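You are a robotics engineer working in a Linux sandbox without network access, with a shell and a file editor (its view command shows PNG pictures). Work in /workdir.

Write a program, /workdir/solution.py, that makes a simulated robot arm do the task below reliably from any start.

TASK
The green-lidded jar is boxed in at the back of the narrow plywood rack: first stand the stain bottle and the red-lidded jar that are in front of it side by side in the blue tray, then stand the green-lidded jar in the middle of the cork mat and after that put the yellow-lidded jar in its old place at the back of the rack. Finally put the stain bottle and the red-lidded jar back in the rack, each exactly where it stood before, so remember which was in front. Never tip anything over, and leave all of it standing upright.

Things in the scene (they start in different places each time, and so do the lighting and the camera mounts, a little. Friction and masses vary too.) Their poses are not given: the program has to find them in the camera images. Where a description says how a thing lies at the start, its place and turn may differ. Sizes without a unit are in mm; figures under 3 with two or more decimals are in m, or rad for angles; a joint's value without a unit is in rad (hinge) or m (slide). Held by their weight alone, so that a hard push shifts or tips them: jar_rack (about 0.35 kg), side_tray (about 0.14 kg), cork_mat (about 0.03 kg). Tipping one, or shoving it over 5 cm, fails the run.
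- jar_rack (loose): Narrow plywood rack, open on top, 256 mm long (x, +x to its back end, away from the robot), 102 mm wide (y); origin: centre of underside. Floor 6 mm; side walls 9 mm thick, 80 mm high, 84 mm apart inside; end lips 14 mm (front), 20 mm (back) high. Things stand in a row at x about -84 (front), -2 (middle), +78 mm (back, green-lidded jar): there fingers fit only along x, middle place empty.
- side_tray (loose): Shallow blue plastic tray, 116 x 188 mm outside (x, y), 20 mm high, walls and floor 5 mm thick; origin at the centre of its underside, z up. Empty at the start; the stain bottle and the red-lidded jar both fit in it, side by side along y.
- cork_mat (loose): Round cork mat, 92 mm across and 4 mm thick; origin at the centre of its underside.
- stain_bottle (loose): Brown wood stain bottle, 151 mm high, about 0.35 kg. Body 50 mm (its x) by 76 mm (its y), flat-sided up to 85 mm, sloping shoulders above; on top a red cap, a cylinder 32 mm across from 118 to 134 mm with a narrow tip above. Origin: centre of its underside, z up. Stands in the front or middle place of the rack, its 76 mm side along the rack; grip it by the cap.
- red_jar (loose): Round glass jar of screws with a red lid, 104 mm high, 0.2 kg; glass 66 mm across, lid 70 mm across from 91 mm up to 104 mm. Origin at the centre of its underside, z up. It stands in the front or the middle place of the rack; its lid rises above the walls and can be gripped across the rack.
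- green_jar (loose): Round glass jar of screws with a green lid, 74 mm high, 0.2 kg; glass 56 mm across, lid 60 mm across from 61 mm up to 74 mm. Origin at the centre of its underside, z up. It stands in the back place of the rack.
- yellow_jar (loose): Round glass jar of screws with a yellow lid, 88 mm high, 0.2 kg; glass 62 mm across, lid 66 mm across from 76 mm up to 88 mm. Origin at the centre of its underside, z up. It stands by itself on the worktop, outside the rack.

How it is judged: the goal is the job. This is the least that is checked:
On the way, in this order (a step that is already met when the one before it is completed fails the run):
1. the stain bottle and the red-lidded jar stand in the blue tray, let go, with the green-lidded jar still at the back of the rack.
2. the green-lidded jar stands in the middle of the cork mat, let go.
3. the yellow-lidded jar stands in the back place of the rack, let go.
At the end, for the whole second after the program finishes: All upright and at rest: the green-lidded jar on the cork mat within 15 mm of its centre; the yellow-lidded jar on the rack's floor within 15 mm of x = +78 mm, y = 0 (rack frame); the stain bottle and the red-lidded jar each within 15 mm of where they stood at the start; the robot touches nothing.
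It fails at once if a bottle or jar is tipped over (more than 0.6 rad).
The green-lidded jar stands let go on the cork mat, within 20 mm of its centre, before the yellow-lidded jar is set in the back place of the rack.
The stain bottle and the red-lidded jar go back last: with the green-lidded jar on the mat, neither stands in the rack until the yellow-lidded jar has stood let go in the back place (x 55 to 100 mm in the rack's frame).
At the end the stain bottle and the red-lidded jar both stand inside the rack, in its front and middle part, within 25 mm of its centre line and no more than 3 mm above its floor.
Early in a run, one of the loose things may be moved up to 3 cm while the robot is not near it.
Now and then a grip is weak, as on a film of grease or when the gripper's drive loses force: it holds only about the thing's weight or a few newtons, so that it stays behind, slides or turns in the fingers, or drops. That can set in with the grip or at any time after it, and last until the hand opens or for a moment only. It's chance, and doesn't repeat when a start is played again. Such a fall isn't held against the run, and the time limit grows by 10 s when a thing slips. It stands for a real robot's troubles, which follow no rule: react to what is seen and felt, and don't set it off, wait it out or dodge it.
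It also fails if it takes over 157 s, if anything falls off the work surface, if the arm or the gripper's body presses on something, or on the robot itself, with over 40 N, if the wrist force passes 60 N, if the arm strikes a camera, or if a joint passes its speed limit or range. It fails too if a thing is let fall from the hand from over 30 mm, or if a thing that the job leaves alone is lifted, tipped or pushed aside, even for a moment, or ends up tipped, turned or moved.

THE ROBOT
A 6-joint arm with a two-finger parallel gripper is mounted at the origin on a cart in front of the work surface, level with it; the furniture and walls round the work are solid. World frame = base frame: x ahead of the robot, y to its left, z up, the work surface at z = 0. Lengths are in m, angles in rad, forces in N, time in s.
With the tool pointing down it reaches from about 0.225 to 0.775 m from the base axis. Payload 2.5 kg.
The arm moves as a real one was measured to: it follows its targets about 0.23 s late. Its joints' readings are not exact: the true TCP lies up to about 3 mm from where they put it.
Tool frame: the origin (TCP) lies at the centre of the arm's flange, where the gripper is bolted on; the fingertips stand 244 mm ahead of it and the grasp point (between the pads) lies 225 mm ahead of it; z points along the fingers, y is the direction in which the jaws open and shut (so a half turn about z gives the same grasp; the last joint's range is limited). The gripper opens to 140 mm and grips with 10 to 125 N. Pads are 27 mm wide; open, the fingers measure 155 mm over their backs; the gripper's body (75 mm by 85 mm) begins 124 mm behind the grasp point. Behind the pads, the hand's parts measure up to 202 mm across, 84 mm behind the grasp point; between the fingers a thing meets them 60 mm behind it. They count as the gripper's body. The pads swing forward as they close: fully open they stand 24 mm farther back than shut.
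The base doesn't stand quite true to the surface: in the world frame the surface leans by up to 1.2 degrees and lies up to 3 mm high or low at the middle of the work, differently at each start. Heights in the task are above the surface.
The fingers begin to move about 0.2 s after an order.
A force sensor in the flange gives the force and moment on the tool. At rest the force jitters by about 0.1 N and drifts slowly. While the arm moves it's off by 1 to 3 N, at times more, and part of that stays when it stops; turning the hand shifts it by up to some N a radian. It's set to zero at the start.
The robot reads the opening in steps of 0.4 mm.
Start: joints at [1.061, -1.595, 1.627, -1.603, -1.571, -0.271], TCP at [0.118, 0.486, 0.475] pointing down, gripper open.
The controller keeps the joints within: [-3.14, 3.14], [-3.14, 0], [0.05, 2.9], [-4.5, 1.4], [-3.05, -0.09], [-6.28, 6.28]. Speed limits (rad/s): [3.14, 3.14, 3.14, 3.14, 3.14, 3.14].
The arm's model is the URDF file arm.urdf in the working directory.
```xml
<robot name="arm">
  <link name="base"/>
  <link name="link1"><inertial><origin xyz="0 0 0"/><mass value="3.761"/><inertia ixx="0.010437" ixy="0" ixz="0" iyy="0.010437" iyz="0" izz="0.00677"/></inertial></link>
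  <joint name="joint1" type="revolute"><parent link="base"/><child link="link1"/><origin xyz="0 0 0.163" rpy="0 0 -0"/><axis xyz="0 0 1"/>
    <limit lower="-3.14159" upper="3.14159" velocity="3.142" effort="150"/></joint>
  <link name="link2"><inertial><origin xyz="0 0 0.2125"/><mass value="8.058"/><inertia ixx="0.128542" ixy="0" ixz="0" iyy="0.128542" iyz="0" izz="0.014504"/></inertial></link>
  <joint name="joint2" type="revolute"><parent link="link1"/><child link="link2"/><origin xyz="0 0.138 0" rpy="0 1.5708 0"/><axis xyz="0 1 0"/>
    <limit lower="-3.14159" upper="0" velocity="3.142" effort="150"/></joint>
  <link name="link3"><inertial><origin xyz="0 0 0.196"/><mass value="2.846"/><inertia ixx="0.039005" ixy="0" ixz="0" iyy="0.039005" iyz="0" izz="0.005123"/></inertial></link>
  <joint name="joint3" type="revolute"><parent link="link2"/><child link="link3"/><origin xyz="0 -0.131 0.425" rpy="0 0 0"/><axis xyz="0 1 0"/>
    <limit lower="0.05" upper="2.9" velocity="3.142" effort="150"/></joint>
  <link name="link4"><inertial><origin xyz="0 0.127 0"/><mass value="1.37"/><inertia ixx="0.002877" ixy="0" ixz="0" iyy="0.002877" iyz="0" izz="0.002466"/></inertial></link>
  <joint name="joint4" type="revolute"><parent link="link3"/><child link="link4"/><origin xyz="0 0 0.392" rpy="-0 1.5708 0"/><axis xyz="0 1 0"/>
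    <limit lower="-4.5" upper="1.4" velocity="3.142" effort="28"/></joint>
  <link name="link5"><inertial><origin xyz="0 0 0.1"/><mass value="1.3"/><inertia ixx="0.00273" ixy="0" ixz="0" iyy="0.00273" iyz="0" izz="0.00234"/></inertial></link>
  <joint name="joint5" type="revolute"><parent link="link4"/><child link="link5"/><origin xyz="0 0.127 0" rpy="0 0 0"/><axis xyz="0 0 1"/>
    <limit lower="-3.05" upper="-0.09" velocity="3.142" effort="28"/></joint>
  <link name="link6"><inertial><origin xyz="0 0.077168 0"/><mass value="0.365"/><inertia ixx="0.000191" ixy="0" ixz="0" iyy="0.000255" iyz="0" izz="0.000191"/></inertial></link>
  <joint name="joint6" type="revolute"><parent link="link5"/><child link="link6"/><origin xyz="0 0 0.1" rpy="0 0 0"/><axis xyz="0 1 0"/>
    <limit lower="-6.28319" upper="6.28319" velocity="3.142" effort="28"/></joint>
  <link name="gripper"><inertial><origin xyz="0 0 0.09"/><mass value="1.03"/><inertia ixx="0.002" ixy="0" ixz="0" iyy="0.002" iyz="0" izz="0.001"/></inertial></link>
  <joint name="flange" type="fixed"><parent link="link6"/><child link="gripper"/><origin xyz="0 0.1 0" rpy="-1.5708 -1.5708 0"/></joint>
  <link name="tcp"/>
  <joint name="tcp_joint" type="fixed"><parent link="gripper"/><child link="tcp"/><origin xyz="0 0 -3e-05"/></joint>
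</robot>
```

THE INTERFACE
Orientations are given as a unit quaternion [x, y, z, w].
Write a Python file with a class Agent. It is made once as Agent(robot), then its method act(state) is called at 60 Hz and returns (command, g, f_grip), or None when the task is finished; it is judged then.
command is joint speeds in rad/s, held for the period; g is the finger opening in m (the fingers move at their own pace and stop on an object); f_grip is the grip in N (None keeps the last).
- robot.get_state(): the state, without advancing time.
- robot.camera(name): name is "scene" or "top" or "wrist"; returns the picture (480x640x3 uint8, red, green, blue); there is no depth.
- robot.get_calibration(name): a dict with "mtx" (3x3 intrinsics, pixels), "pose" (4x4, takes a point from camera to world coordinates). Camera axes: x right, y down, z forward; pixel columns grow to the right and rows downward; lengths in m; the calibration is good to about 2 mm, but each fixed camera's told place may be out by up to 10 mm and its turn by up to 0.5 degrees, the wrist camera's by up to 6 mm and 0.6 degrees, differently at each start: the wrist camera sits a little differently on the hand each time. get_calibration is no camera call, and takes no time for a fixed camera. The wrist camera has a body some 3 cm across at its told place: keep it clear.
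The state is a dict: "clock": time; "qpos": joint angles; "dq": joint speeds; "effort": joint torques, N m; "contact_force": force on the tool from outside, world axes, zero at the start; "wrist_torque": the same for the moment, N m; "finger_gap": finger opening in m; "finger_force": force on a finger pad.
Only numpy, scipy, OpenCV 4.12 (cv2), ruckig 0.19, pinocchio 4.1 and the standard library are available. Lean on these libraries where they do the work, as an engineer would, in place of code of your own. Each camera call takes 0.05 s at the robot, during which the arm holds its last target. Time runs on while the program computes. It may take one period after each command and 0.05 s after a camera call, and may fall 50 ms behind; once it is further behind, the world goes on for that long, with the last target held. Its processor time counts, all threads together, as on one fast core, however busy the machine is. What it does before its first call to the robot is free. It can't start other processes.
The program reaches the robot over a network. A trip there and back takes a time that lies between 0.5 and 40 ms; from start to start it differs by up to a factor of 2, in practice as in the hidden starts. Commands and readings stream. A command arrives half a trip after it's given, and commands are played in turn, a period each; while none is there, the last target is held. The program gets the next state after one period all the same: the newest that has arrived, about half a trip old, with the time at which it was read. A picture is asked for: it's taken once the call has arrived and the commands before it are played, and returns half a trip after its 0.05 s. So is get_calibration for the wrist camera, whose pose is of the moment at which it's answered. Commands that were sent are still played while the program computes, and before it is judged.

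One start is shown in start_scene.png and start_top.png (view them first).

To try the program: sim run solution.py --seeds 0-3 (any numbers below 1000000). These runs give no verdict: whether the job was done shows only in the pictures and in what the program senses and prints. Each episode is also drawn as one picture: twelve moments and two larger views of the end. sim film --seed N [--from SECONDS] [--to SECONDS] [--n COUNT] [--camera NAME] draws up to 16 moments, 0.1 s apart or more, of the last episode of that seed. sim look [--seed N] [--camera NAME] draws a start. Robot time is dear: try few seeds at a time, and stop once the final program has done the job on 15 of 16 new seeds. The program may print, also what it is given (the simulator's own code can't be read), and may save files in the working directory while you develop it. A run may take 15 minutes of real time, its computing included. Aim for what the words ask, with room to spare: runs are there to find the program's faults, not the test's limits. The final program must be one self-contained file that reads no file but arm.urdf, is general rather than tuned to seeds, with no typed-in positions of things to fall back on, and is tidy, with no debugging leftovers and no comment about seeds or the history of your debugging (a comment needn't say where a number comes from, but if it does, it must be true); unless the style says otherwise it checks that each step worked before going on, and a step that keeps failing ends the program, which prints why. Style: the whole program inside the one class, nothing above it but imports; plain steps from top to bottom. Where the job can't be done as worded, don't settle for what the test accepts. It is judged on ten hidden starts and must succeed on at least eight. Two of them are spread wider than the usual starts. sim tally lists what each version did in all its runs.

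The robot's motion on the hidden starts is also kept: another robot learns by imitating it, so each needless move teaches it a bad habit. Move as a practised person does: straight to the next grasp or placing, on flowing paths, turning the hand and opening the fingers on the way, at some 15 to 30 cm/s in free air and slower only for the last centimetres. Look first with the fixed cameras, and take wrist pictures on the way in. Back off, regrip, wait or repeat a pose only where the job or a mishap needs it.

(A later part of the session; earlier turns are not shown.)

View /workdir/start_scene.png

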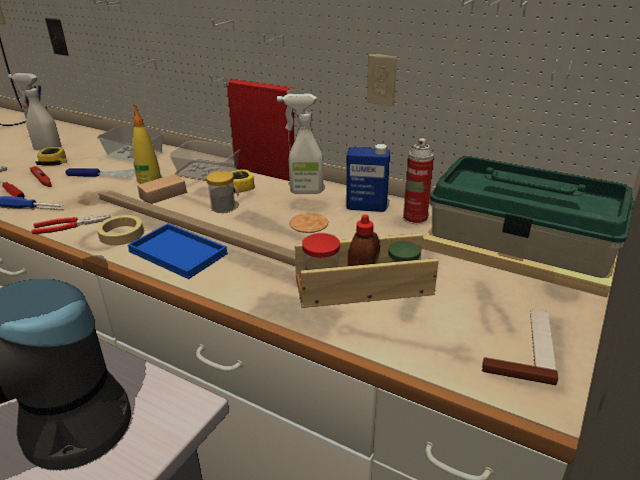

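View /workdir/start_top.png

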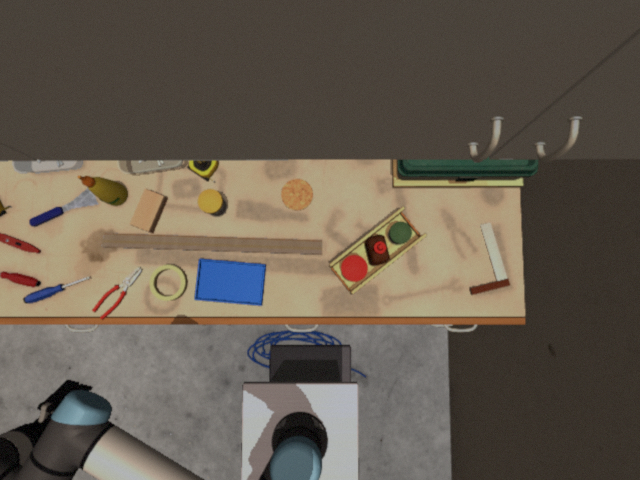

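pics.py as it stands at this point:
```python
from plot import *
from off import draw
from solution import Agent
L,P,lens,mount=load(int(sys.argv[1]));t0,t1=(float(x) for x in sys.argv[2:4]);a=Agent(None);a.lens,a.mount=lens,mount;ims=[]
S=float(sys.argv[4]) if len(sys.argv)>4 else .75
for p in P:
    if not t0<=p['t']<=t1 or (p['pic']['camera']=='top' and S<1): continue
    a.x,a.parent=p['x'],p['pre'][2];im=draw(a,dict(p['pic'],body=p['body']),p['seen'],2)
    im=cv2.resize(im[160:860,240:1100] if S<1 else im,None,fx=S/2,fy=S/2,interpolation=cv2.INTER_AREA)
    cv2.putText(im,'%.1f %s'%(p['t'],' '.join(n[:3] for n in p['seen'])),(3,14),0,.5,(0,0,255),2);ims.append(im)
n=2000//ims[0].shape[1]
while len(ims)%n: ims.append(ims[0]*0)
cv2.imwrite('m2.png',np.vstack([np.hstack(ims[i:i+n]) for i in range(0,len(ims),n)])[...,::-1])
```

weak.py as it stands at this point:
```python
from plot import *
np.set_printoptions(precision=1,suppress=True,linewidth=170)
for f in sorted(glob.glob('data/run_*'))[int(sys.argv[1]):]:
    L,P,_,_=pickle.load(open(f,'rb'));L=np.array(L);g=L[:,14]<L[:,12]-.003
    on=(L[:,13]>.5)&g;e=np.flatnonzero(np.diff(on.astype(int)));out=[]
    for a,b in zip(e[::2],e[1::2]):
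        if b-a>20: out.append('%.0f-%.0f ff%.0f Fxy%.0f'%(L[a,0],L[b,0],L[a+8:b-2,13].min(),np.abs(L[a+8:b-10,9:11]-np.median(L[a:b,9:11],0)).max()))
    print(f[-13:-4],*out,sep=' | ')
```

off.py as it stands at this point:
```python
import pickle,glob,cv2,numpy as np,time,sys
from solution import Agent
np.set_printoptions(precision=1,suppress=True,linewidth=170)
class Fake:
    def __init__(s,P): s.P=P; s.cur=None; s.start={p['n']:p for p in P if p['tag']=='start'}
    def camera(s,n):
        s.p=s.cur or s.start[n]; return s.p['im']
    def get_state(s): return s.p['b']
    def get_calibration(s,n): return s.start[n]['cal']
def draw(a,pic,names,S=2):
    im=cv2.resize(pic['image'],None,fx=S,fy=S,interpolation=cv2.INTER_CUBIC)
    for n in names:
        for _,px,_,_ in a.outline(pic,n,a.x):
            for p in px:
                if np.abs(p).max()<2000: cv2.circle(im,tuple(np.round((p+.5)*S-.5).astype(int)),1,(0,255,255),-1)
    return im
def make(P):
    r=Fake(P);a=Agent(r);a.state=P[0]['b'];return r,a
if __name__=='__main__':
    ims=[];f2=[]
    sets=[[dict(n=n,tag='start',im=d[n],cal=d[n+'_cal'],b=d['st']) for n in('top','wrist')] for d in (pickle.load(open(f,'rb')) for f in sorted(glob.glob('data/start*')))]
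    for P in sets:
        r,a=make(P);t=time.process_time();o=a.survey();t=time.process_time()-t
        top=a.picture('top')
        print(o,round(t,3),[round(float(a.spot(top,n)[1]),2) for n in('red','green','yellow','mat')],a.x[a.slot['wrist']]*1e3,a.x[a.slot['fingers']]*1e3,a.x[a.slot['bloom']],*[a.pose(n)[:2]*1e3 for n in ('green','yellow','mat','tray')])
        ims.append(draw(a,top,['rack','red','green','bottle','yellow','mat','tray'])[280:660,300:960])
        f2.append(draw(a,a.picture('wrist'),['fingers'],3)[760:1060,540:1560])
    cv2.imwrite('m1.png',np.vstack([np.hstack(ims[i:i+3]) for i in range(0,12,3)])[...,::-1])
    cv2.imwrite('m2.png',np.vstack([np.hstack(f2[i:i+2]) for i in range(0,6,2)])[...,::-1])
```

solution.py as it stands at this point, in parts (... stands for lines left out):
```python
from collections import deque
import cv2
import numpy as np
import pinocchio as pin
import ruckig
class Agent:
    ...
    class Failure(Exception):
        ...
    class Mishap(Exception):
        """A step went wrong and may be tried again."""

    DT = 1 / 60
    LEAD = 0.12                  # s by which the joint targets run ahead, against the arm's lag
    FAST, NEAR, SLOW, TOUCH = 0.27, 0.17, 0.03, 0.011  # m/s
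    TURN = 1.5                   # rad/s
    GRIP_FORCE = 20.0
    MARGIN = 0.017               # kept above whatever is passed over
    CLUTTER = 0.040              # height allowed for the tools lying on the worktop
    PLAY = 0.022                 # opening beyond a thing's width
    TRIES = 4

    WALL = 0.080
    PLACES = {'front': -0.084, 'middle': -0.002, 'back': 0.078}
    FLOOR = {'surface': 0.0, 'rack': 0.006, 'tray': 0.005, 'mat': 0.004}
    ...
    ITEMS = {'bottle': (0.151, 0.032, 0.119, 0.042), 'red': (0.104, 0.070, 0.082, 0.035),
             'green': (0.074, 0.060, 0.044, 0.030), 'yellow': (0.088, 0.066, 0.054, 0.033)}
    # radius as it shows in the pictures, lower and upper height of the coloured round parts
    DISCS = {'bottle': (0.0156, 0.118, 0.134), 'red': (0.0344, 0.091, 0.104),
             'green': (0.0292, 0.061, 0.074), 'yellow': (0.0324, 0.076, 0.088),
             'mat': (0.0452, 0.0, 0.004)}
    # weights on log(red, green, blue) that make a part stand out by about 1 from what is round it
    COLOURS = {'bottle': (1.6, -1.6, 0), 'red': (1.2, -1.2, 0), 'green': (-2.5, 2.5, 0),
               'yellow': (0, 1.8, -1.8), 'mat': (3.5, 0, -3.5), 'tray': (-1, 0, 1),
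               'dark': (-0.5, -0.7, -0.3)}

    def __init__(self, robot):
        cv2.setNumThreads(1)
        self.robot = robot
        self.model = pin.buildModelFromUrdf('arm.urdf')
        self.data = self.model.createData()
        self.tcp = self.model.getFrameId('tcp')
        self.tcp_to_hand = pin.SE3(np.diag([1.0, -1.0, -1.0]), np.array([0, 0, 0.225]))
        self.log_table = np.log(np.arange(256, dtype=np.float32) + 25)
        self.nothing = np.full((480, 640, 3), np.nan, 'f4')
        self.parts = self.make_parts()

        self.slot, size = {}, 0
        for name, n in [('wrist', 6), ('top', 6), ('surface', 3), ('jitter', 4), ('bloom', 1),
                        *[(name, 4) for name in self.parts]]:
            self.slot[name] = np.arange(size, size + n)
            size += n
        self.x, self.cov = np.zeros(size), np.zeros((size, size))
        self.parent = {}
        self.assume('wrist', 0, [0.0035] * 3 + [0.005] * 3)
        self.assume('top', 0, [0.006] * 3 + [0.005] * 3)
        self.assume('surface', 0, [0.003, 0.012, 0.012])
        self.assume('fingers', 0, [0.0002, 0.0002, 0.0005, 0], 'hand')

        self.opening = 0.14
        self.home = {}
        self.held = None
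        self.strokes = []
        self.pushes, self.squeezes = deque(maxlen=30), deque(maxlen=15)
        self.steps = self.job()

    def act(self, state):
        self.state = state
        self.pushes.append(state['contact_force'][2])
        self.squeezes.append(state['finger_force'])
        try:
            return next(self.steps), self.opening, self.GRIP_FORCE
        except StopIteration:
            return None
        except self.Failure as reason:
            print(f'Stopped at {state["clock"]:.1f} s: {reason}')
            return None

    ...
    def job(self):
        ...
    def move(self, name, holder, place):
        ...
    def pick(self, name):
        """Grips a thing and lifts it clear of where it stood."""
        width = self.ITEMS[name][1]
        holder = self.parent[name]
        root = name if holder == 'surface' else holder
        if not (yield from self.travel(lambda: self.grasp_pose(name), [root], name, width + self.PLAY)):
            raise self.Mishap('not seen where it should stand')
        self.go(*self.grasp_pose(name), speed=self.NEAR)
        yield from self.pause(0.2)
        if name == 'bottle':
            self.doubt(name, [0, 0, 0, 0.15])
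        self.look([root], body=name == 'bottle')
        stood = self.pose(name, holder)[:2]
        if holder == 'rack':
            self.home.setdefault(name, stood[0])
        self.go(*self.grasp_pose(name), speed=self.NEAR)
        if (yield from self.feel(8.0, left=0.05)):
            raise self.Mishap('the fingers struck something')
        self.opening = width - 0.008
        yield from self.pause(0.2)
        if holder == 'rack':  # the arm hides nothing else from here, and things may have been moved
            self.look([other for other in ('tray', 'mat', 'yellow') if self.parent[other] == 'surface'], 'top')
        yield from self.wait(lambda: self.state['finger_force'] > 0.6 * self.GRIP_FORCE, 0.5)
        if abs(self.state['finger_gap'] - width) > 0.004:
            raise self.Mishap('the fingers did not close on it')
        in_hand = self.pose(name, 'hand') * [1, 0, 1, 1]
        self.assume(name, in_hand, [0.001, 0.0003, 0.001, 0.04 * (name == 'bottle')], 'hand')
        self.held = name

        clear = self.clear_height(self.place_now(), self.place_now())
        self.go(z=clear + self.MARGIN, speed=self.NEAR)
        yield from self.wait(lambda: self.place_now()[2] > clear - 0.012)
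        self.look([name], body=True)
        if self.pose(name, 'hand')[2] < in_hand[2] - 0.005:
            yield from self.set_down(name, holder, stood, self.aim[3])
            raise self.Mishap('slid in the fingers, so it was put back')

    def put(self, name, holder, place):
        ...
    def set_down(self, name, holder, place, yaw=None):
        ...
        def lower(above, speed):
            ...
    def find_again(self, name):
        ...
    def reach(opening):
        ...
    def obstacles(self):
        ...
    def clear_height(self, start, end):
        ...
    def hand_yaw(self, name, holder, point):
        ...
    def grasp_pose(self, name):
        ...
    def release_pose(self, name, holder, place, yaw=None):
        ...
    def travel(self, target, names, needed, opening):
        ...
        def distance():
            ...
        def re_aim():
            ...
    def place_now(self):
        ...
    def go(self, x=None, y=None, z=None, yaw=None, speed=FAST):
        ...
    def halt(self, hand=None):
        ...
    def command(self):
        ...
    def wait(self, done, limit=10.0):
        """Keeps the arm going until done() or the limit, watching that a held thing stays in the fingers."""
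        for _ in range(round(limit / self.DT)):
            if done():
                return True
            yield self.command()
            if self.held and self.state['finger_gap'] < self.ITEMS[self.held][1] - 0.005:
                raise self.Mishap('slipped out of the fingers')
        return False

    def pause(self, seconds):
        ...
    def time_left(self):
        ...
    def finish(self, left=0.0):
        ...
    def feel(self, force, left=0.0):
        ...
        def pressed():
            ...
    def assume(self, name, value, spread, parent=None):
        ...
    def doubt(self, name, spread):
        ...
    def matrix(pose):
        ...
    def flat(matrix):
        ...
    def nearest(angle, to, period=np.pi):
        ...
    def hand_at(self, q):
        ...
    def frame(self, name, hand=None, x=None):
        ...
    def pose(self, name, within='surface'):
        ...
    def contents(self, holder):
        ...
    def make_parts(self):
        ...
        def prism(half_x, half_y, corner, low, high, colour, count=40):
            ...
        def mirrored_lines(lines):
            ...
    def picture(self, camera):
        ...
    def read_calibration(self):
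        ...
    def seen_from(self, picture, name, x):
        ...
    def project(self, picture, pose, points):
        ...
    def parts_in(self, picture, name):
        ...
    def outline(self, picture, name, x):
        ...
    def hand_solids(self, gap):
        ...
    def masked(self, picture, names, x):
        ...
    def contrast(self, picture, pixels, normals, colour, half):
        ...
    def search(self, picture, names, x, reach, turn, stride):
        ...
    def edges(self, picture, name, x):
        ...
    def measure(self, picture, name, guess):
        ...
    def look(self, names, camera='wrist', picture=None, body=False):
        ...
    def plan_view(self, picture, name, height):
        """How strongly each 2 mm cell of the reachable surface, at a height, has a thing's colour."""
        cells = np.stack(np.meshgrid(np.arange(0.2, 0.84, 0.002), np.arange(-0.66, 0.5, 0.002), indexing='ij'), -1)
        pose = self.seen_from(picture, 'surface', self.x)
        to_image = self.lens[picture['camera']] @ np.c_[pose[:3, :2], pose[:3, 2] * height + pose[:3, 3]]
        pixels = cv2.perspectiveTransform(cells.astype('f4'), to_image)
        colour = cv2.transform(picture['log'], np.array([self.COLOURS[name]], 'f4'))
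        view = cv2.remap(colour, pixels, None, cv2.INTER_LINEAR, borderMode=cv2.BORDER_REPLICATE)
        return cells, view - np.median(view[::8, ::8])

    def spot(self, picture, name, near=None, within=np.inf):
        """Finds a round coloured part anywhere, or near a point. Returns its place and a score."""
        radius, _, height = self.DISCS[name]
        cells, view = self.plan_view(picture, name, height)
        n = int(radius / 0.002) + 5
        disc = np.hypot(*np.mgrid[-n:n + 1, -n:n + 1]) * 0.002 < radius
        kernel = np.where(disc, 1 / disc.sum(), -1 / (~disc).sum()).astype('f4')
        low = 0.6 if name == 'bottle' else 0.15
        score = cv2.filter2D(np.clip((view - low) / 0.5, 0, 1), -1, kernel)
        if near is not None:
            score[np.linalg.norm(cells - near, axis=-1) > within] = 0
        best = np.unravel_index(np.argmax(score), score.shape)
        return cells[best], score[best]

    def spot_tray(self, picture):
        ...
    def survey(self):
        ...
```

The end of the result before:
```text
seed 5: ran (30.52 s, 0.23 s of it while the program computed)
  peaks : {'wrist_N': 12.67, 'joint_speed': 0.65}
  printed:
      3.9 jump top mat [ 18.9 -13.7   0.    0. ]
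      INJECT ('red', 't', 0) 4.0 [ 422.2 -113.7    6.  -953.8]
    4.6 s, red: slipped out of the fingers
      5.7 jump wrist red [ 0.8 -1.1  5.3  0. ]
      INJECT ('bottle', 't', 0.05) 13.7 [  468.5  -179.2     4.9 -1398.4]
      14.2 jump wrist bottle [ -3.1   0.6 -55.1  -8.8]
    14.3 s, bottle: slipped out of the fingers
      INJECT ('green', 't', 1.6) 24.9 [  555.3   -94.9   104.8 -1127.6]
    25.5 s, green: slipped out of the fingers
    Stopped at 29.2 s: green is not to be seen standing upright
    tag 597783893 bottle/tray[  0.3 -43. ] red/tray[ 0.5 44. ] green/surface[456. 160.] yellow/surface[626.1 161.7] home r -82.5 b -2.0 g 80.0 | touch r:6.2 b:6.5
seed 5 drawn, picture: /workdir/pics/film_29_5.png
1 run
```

```bash
cd /workdir; sim film --seed 5 --from 24.9 --to 26.4 --n 12; python pics.py 597783893 25.5 30 1.0
```

View /workdir/pics/film_29_5.png

```text
picture: /workdir/pics/part_0_5.png
```

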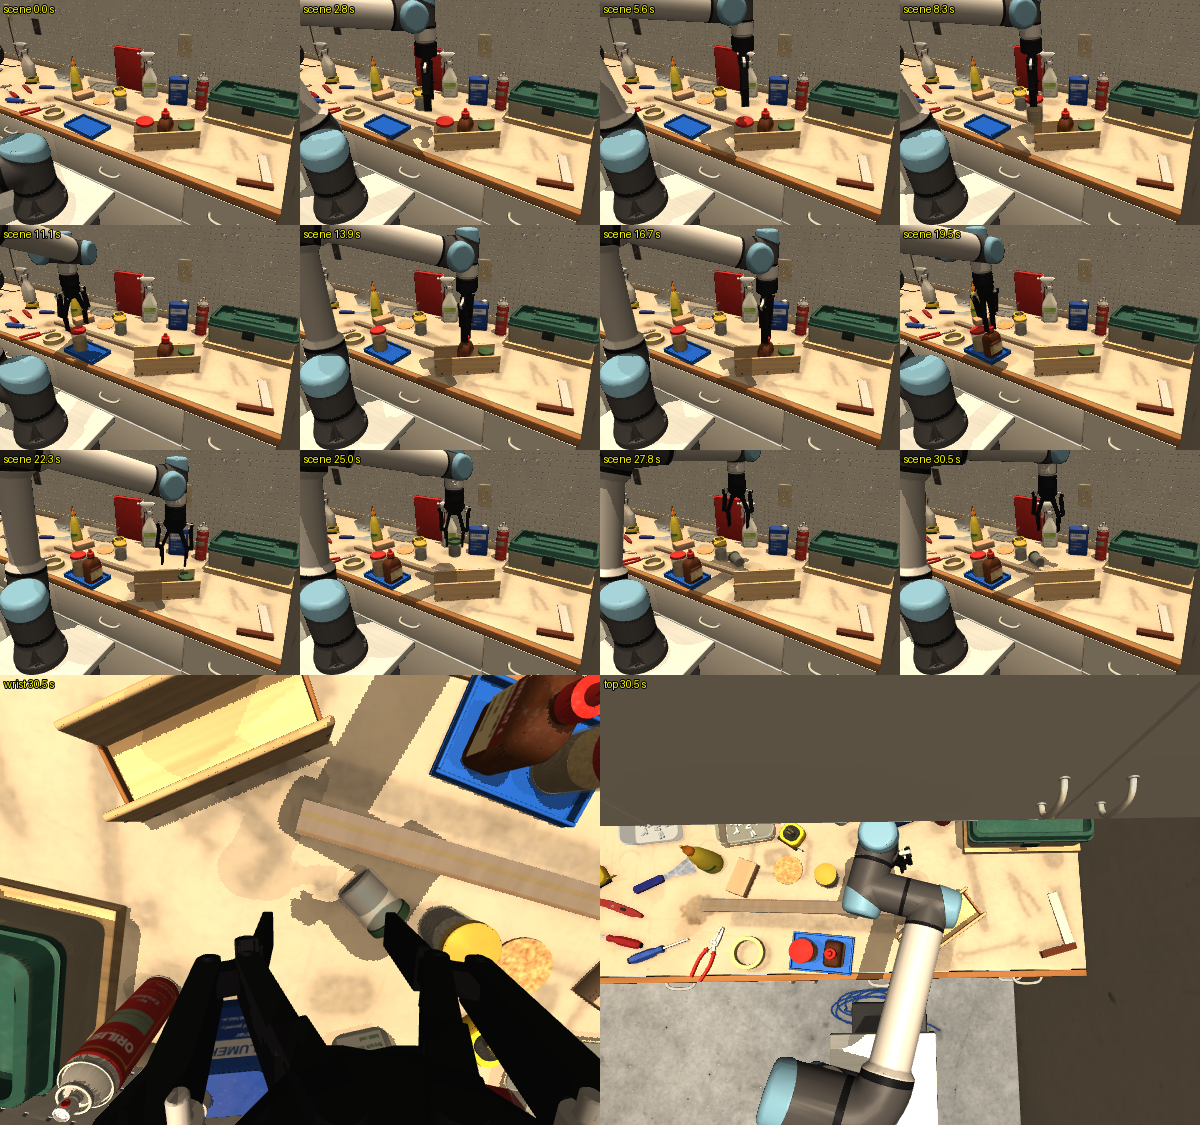

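```bash
cd /workdir; python - <<'E'
s=open('solution.py').read()
def rep(a,b):
    global s
    assert s.count(a)==1,(s.count(a),a)
    s=s.replace(a,b)
rep("""        n = int(radius / 0.002) + 5
""","""        if name in self.RIVALS:
            view[self.plan_view(picture, self.RIVALS[name], height)[1] > np.maximum(0.4 * view, 0.4)] = 0
        n = int(radius / 0.002) + 5
""")
rep("""'dark': (-0.5, -0.7, -0.3)}
""","""'dark': (-0.5, -0.7, -0.3)}
    RIVALS = {'green': 'tray', 'mat': 'yellow'}  # colours that would pass for it
""")
open('solution.py','w').write(s)
E
cat > marg.py <<'E'
from off import *
import solution
sets=[[dict(n=n,tag='start',im=d[n],cal=d[n+'_cal'],b=d['st']) for n in('top','wrist')] for d in (pickle.load(open(f,'rb')) for f in sorted(glob.glob('data/start*')))]
f2=cv2.filter2D;last=[]
def hook(*a): r=f2(*a);last[:]=[r];return r
cv2.filter2D=hook
for riv in ({},{'green':'tray'},Agent.RIVALS):
  R={n:[] for n in('red','green','yellow','mat')}
  for P in sets:
    r,a=make(P);a.RIVALS=riv;a.read_calibration();top=a.picture('top')
    for n in R:
        _,s=a.spot(top,n);S=last[0].copy();i,j=np.unravel_index(S.argmax(),S.shape);S[max(i-22,0):i+22,max(j-22,0):j+22]=0;R[n].append('%d/%d'%(s*100,S.max()*100))
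  for n in R: print(n,*R[n])
  print()
E
sed -i "s/'b'\]\$/'b']/" off.py; python marg.py
sed "s/__PLAN__/[('red','t',1.25),('bottle','near',0.03),('green','t',2.1),('yellow','t',0.9),('bottle','t',0.2),('red','near',0.002)]/" inj.txt > i.txt; python mkdev.py i.txt; sim run dev.py --seeds 6 | sed 's/(forces.*limit)//'
```

```text
red 90/46 83/41 91/44 85/37 87/46 90/31 89/55 88/39 91/31 91/45 83/44 90/47
green 92/65 93/50 92/66 92/59 88/48 68/53 91/68 92/64 91/62 91/47 90/47 93/48
yellow 93/71 93/82 94/71 94/93 94/87 93/82 94/84 92/89 93/87 93/92 93/78 93/77
mat 91/67 87/68 93/66 91/67 87/67 92/65 89/67 92/68 93/65 92/67 92/68 93/66

red 90/46 83/41 91/44 85/37 87/46 90/31 89/55 88/39 91/31 91/45 83/44 90/47
green 92/26 93/15 92/13 92/21 88/51 68/48 91/39 92/19 91/15 91/17 90/40 93/27
yellow 93/71 93/82 94/71 94/93 94/87 93/82 94/84 92/89 93/87 93/92 93/78 93/77
mat 91/67 87/68 93/66 91/67 87/67 92/65 89/67 92/68 93/65 92/67 92/68 93/66

red 90/46 83/41 91/44 85/37 87/46 90/31 89/55 88/39 91/31 91/45 83/44 90/47
green 92/26 93/15 92/13 92/21 88/51 68/48 91/39 92/19 91/15 91/17 90/40 93/27
yellow 93/71 93/82 94/71 94/93 94/87 93/82 94/84 92/89 93/87 93/92 93/78 93/77
mat 91/58 87/58 93/57 91/57 81/56 92/54 89/57 92/59 93/55 91/58 92/54 93/61

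seed 6: ran (11.44 s, 0.1 s of it while the program computed)
  peaks : {'wrist_N': 3.76, 'joint_speed': 0.37}
  printed:
      4.6 jump top tray [-17.9  -9.4   0.1   0.2]
      INJECT ('red', 't', 1.25) 5.9 [  455.7  -201.9    97.2 -1032.7]
    6.5 s, red: slipped out of the fingers
    Stopped at 10.1 s: red is not to be seen standing upright
    tag 126504656 bottle/rack[-2.9 -1.4] red/hand[1.1 0. ] green/rack[78.2 -2.3] yellow/surface[641.3 -44.8] home r -85.1 | touch
seed 6 drawn, picture: /workdir/pics/film_30_6.png
1 run
```

```bash
cd /workdir; cat > marg2.py <<'E'
from off import *
sets=[[dict(n=n,tag='start',im=d[n],cal=d[n+'_cal'],b=d['st']) for n in('top','wrist')] for d in (pickle.load(open(f,'rb')) for f in sorted(glob.glob('data/start*')))]
f2=cv2.filter2D;last=[]
def hook(*a): r=f2(*a);last[:]=[r];return r
cv2.filter2D=hook
for n in('red','green','yellow','mat'):
  o=[]
  for P in sets:
    r,a=make(P);a.read_calibration();top=a.picture('top')
    _,s=a.spot(top,n);S=last[0].copy();i,j=np.unravel_index(S.argmax(),S.shape);S[max(i-22,0):i+22,max(j-22,0):j+22]=0
    c,v=a.plan_view(top,n,a.DISCS[n][2]);k,l=np.unravel_index(S.argmax(),S.shape)
    o.append('%d/%d c%.2f@(%.2f,%.2f)%.2f'%(s*100,S.max()*100,v[i-5:i+5,j-5:j+5].mean(),*c[k,l],v[max(k-5,0):k+5,max(l-5,0):l+5].mean()))
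  print(n,*o)
E
python marg2.py;  sim film --seed 6 --from 6.0 --to 7.1 --n 12
```

View /workdir/pics/film_30_6.png

```text
red 90/46 c1.07@(0.48,-0.24)0.83 83/41 c1.08@(0.50,-0.36)0.92 91/44 c1.08@(0.45,-0.28)0.86 85/37 c1.05@(0.47,-0.32)1.03 87/46 c1.08@(0.46,-0.18)1.18 90/31 c0.89@(0.52,-0.35)0.86 89/55 c1.13@(0.43,-0.28)0.90 88/39 c1.11@(0.50,-0.21)1.16 91/31 c0.95@(0.46,-0.32)0.96 91/45 c1.11@(0.43,-0.19)0.99 83/44 c1.08@(0.51,-0.27)1.11 90/47 c1.08@(0.50,-0.21)0.91
green 92/26 c0.77@(0.75,-0.66)0.85 93/15 c0.77@(0.78,-0.66)0.09 92/13 c0.77@(0.23,-0.09)0.28 92/21 c0.74@(0.77,-0.66)0.34 88/51 c0.65@(0.75,-0.59)0.93 68/48 c0.54@(0.75,-0.30)0.76 91/39 c0.67@(0.73,-0.58)0.91 92/19 c0.77@(0.75,-0.63)1.01 91/15 c0.70@(0.73,-0.28)0.94 91/17 c0.78@(0.73,-0.59)0.73 90/40 c0.65@(0.76,-0.60)0.96 93/27 c0.75@(0.76,-0.52)0.95
yellow 93/71 c0.89@(0.66,0.49)1.04 93/82 c0.89@(0.67,0.50)0.89 94/71 c0.85@(0.66,0.50)1.00 94/93 c0.87@(0.67,0.50)0.95 94/87 c0.92@(0.67,0.50)1.05 93/82 c0.83@(0.66,0.50)0.76 94/84 c0.94@(0.66,0.50)1.01 92/89 c0.91@(0.66,0.50)1.00 93/87 c0.78@(0.67,0.50)0.85 93/92 c0.93@(0.67,0.50)0.98 93/78 c0.90@(0.66,0.50)0.92 93/77 c0.90@(0.65,0.50)0.98
mat 91/58 c1.29@(0.62,0.43)0.67 87/58 c1.41@(0.63,0.45)0.69 93/57 c1.42@(0.64,0.45)0.67 91/57 c1.22@(0.63,0.44)0.67 81/56 c1.16@(0.65,0.43)0.67 92/54 c1.29@(0.62,0.44)0.67 89/57 c1.46@(0.64,0.43)0.69 92/59 c1.26@(0.62,0.44)0.69 93/55 c1.22@(0.62,0.45)0.63 91/58 c1.23@(0.63,0.44)0.71 92/54 c1.31@(0.65,0.43)0.64 93/61 c1.32@(0.64,0.43)0.72
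picture: /workdir/pics/part_1_6.png
```

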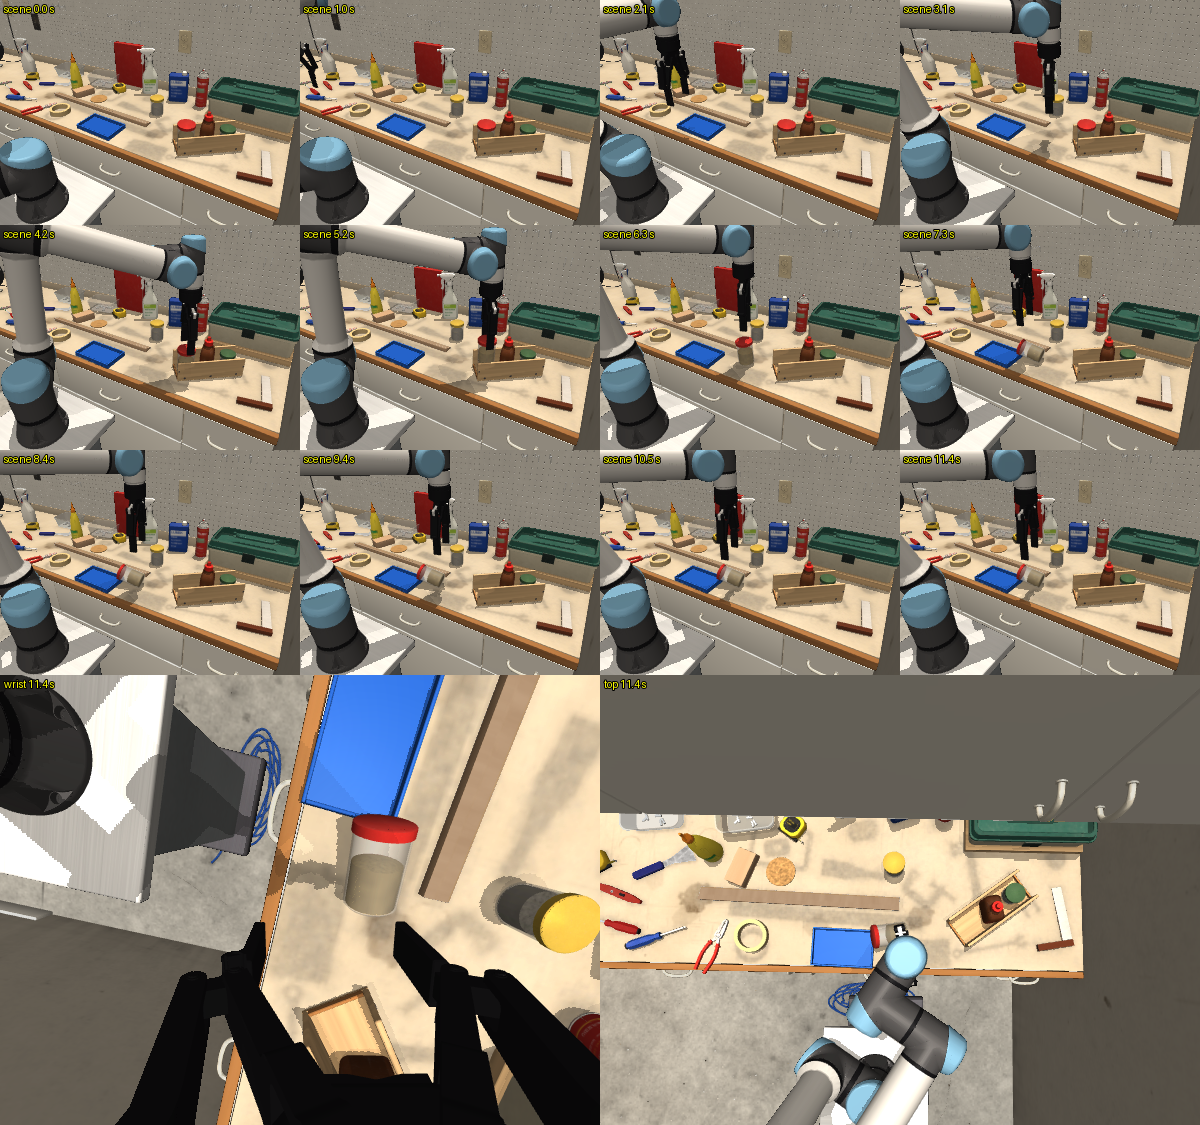

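```bash
cd /workdir; python - <<'E'
s=open('solution.py').read()
def rep(a,b):
    global s
    assert s.count(a)==1,(s.count(a),a)
    s=s.replace(a,b)
rep("np.arange(0.2, 0.84, 0.002), np.arange(-0.66, 0.5, 0.002)","np.arange(0.2, 0.84, 0.002), np.arange(-0.7, 0.7, 0.002)")
rep("""        low = 0.6 if name == 'bottle' else 0.15
        score = cv2.filter2D(np.clip((view - low) / 0.5, 0, 1), -1, kernel)
""","""        low, high = self.LEVELS[name]
        score = cv2.filter2D(np.clip((view - low) / (high - low), 0, 1), -1, kernel, borderType=cv2.BORDER_REPLICATE)
        score[np.hypot(cells[..., 0], cells[..., 1]) > self.REACH] = 0
""")
rep("""    RIVALS = {""","""    LEVELS = {'bottle': (0.6, 1.1), 'red': (0.3, 0.7), 'green': (0.15, 0.45),  # not yet it, surely it
              'yellow': (0.3, 0.65), 'mat': (0.3, 0.9)}
    RIVALS = {""")
rep("    GRIP_FORCE = 20.0\n","    GRIP, FIRM_GRIP = 20.0, 60.0\n    REACH = 0.79\n")
rep("self.opening, self.GRIP_FORCE","self.opening, self.grip")
s=s.replace("self.GRIP_FORCE","self.GRIP")
rep("        self.opening = 0.14\n","        self.opening, self.grip = 0.14, self.GRIP\n")
rep("        self.opening = width - 0.008\n","        self.opening, self.grip = width - 0.008, self.GRIP\n")
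rep("self.pushes, self.squeezes = deque(maxlen=30), deque(maxlen=15)","self.faltered = False\n        self.pushes = deque(maxlen=30)")
rep("        self.squeezes.append(state['finger_force'])\n","")
rep("""            if self.held and self.state['clock'] > watched + 0.2 and min(self.squeezes) < 0.8 * self.GRIP:
                watched = self.state['clock']  # the grip has faltered, so the thing may hang lower now
""","""            if self.held and self.grip == self.FIRM_GRIP and self.state['clock'] < self.faltered + 0.7 \\
                    and self.state['clock'] > watched + 0.25:
                watched = self.state['clock']  # the thing may hang lower now
""")
rep("self.faltered = False","self.faltered = -np.inf")
rep("self.held and self.grip == self.FIRM_GRIP and self.state['clock'] < self.faltered + 0.7 \\\n                    and self.state['clock'] > watched + 0.25:","self.held and watched + 0.25 < self.state['clock'] < self.faltered + 0.6:")
rep("""                raise self.Mishap('slipped out of the fingers')
""","""                raise self.Mishap('slipped out of the fingers')
            if self.held and self.state['finger_force'] < 0.85 * self.GRIP:
                self.grip, self.faltered = self.FIRM_GRIP, self.state['clock']
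""")
rep("self.state['finger_force'] > 0.6 * self.GRIP","self.state['finger_force'] > 0.9 * self.GRIP")
open('solution.py','w').write(s)
E
python marg2.py | sed 's/ c[0-9.]*@[^ ]*//g'; python off.py | cut -c1-60; python mkdev.py; sim run dev.py --seeds 20-29 | grep -v -e drawn -e printed | sed 's/(forces.*limit)//'; python weak.py -10
```

```text
['bottle', 'red'] 0.137 [0.93, 0.93, 0.96, 0.95] [-0.2 -0.5 
seed 20: ran (44.01 s, 0.15 s of it while the program computed)
  peaks : {'wrist_N': 14.02, 'joint_speed': 0.55}
      4.7 jump top mat [-18.8  -9.6  -0.    0. ]
    tag 325157638 bottle/rack[-1.3 -0.2] red/rack[-86.6  -0.4] green/mat[-0.7 -0.1] yellow/rack[78.6 -0.3] home r -87.1 b -1.5 g 78.1 | touch r:4.5 b:4.3 g:3.9 y:5.7 b:5.1 r:5.2
seed 21: ran (47.91 s, 0.19 s of it while the program computed)
  peaks : {'wrist_N': 12.92, 'joint_speed': 0.54}
      4.5 jump top yellow [21.  -0.8 -0.   0. ]
    tag 477466049 bottle/rack[-80.3   0.3] red/rack[-1.8  0. ] green/mat[-0.7 -0.1] yellow/rack[79.3 -0.3] home b -80.0 r -2.0 g 76.4 | touch b:5.3 r:4.3 g:3.3 y:5.6 r:4.8 b:5.7
seed 22: ran (46.17 s, 0.23 s of it while the program computed)
  peaks : {'wrist_N': 12.8, 'joint_speed': 0.58}
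    tag 511494917 bottle/rack[-2.7 -0.1] red/rack[-85.2  -0.3] green/mat[-0.8  0. ] yellow/rack[78.5 -0.1] home r -85.7 b -2.9 g 77.5 | touch r:4.2 b:4.4 g:2.4 y:5.1 b:5.3 r:5.3
seed 23: ran (57.22 s, 0.23 s of it while the program computed)
  peaks : {'wrist_N': 12.71, 'joint_speed': 0.5}
      27.1 jump wrist yellow [  0.3   0.  -13.6   0. ]
    27.2 s, yellow: slipped out of the fingers
      30.6 jump wrist yellow [  0.4   0.  -12.3   0. ]
    30.8 s, yellow: slipped out of the fingers
    tag 325157688 bottle/rack[-1.1  0.1] red/rack[-81.9   0.5] green/mat[-0.6  0.2] yellow/rack[79.1  0.4] home r -82.1 b -1.0 g 76.2 | touch r:4.4 b:5.0 g:3.7 y:5.6 b:5.0 r:5.0
seed 24: ran (43.53 s, 0.15 s of it while the program computed)
  peaks : {'wrist_N': 15.34, 'joint_speed': 0.61}
      4.0 jump top tray [23.2 -0.9 -0.  -0.3]
    tag 549231079 bottle/rack[-85.6  -0.4] red/rack[-1.8 -0.6] green/mat[-0.1 -0.3] yellow/rack[78.6 -0. ] home b -84.4 r -2.2 g 78.5 | touch b:6.5 r:4.8 g:5.2 y:4.5 r:3.6 b:4.5
seed 25: ran (45.07 s, 0.13 s of it while the program computed)
  peaks : {'wrist_N': 13.82, 'joint_speed': 0.59}
      4.4 jump top yellow [-14.3  19.7  -0.    0. ]
    tag 898117824 bottle/rack[-2.9  0.3] red/rack[-81.    0.1] green/mat[-1.  -0.1] yellow/rack[79.1  0.3] home r -81.8 b -3.6 g 78.1 | touch r:4.9 b:4.0 g:3.2 y:6.0 b:5.5 r:5.7
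seed 26: ran (49.21 s, 0.31 s of it while the program computed)
  peaks : {'wrist_N': 14.6, 'joint_speed': 0.62}
    3.7 s, bottle: not seen where it should stand
      5.9 jump top tray [-28.5   1.1   0.1  -0.3]
      8.0 jump wrist red [5.1 1.2 0.  0. ]
      8.0 jump wrist green [5.1 0.9 0.  0. ]
      8.0 jump wrist yellow [ 7.7 -6.6  0.   0. ]
      8.0 jump wrist mat [ 6.6 -6.2  0.   0. ]
      8.0 jump wrist tray [ 8.7 -5.5  0.2  3.2]
      12.3 jump wrist red [ 8.6  0.7 -0.1  0. ]
      12.3 jump wrist green [ 8.9  1.3 -0.   0. ]
      30.2 jump wrist rack [ 10.  -11.4  -0.3   0.5]
      33.6 jump wrist red [-0.1 -5.6  0.   0. ]
      34.2 jump wrist red [0.1 5.7 0.  0. ]
      39.2 jump wrist yellow [ 5.7 -0.1  0.   0. ]
    tag 344802869 bottle/rack[-62.4  -0.3] red/rack[18.8 -1.2] green/mat[-0.5  0.4] yellow/rack[84.5 -0.8] home b -62.3 r 18.3 g 94.2 | touch b:5.2 r:4.1 g:4.1 y:4.2 r:3.4 b:4.0
seed 27: ran (50.86 s, 0.15 s of it while the program computed)
  peaks : {'wrist_N': 11.03, 'joint_speed': 0.51}
    tag 373146571 bottle/rack[-84.3  -0.2] red/rack[ 0.5 -0.2] green/mat[-0.1 -0.4] yellow/rack[78.2 -0.5] home b -84.3 r 0.1 g 78.1 | touch b:6.3 r:4.8 g:4.6 y:4.8 r:3.7 b:5.1
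seed 28: ran (50.33 s, 0.26 s of it while the program computed)
  peaks : {'wrist_N': 11.14, 'joint_speed': 0.56}
    3.4 s, bottle: not seen where it should stand
      5.5 jump top mat [-17.5  -5.1   0.    0. ]
      7.6 jump wrist tray [ 11.6 -17.    0.4   0.4]
      11.4 jump wrist rack [ 10.2 -17.1   0.    0.2]
      12.5 jump top tray [-12.3  17.3   0.   -0.2]
      14.6 jump wrist tray [ 10.8 -19.    0.2   1. ]
      19.8 jump top tray [-11.5  17.8  -0.1  -0.4]
    20.4 s, green: slipped out of the fingers
      21.8 jump wrist green [-0.1  0.7  4.6  0. ]
      25.7 jump wrist mat [  9.6 -17.5   0.1   0. ]
      27.8 jump wrist yellow [  9.3 -17.7   0.    0. ]
      35.2 jump wrist tray [ 10.3 -18.7   0.2   0.4]
    tag 309556753 bottle/rack[-63.1  -0.4] red/rack[-2.2 -0.6] green/mat[-0.  0.] yellow/rack[78.1 -0.4] home b -62.8 r -2.5 g 78.7 | touch b:5.9 r:4.3 g:5.1 y:4.9 r:3.8 b:4.9
seed 29: ran (46.07 s, 0.16 s of it while the program computed)
  peaks : {'wrist_N': 12.02, 'joint_speed': 0.59}
      4.0 jump top mat [28.1 -1.8 -0.   0. ]
      30.8 jump wrist red [-0.1 -4.7  0.   0. ]
      31.4 jump wrist red [0.  4.8 0.  0. ]
    tag 455091402 bottle/rack[-83.6  -0.4] red/rack[ 1.5 -0.3] green/mat[-0.1  0.7] yellow/rack[79.1 -0.5] home b -83.3 r 0.9 g 76.9 | touch b:5.0 r:4.1 g:3.5 y:5.8 r:5.0 b:5.3
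10 run
325157638 | 5-8 ff20 Fxy4 | 11-14 ff20 Fxy2 | 18-22 ff20 Fxy3 | 24-28 ff21 Fxy3 | 31-35 ff20 Fxy5 | 38-41 ff20 Fxy3
325157688 | 5-9 ff21 Fxy4 | 13-17 ff20 Fxy2 | 21-24 ff20 Fxy4 | 27-27 ff20 Fxy1 | 30-31 ff20 Fxy1 | 34-38 ff21 Fxy4 | 42-47 ff20 Fxy4 | 51-54 ff20 Fxy3
477466049 | 5-8 ff20 Fxy2 | 12-15 ff21 Fxy3 | 19-24 ff20 Fxy3 | 26-30 ff21 Fxy3 | 34-38 ff20 Fxy2 | 41-45 ff20 Fxy2
511494917 | 4-8 ff20 Fxy2 | 11-15 ff20 Fxy2 | 19-22 ff20 Fxy2 | 25-28 ff21 Fxy3 | 32-36 ff20 Fxy3 | 40-43 ff20 Fxy3
549231079 | 4-7 ff20 Fxy2 | 10-14 ff20 Fxy3 | 17-21 ff20 Fxy3 | 24-27 ff21 Fxy2 | 31-34 ff20 Fxy3 | 37-41 ff20 Fxy4
898117824 | 4-8 ff20 Fxy3 | 11-15 ff20 Fxy3 | 18-22 ff20 Fxy3 | 25-29 ff21 Fxy4 | 32-36 ff20 Fxy2 | 39-42 ff20 Fxy2
344802869 | 6-10 ff20 Fxy3 | 13-17 ff20 Fxy3 | 20-24 ff20 Fxy3 | 27-31 ff20 Fxy3 | 35-39 ff20 Fxy2 | 42-47 ff20 Fxy3
373146571 | 5-8 ff20 Fxy2 | 12-16 ff21 Fxy3 | 20-24 ff20 Fxy3 | 27-32 ff21 Fxy4 | 36-40 ff20 Fxy2 | 44-48 ff20 Fxy3
309556753 | 6-9 ff20 Fxy3 | 13-16 ff21 Fxy3 | 20-20 ff20 Fxy1 | 23-27 ff20 Fxy3 | 29-33 ff20 Fxy3 | 37-40 ff20 Fxy2 | 44-48 ff20 Fxy3
455091402 | 4-8 ff20 Fxy3 | 11-15 ff20 Fxy3 | 18-22 ff20 Fxy4 | 25-29 ff21 Fxy5 | 32-36 ff20 Fxy4 | 39-44 ff20 Fxy4
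Traceback (most recent call last):
  File "/workdir/marg2.py", line 10, in <module>
    _,s=a.spot(top,n);S=last[0].copy();i,j=np.unravel_index(S.argmax(),S.shape);S[max(i-22,0):i+22,max(j-22,0):j+22]=0
        ~~~~~~^^^^^^^
  File "/workdir/solution.py", line 739, in spot
    score = cv2.filter2D(np.clip((view - low) / (high - low), 0, 1), -1, kernel, borderType=cv2.BORDER_REPLICATE)
TypeError: hook() got an unexpected keyword argument 'borderType'
Traceback (most recent call last):
  File "/workdir/off.py", line 26, in <module>
    ims.append(draw(a,top,['rack','red','green','bottle','yellow','mat','tray'])[280:660,300:960])
               ~~~~^^^^^^^^^^^^^^^^^^^^^^^^^^^^^^^^^^^^^^^^^^^^^^^^^^^^^^^^^^^^^
  File "/workdir/off.py", line 13, in draw
    for _,px,_,_ in a.outline(pic,n,a.x):
                    ~~~~~~~~~^^^^^^^^^^^
  File "/workdir/solution.py", line 564, in outline
    for points, tangents, low, colour in self.parts_in(picture, name):
                                         ~~~~~~~~~~~~~^^^^^^^^^^^^^^^
  File "/workdir/solution.py", line 557, in parts_in
    return self.parts[name] if picture['body'] else self.parts[name][:1]
                               ~~~~~~~^^^^^^^^
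KeyError: 'body'
```

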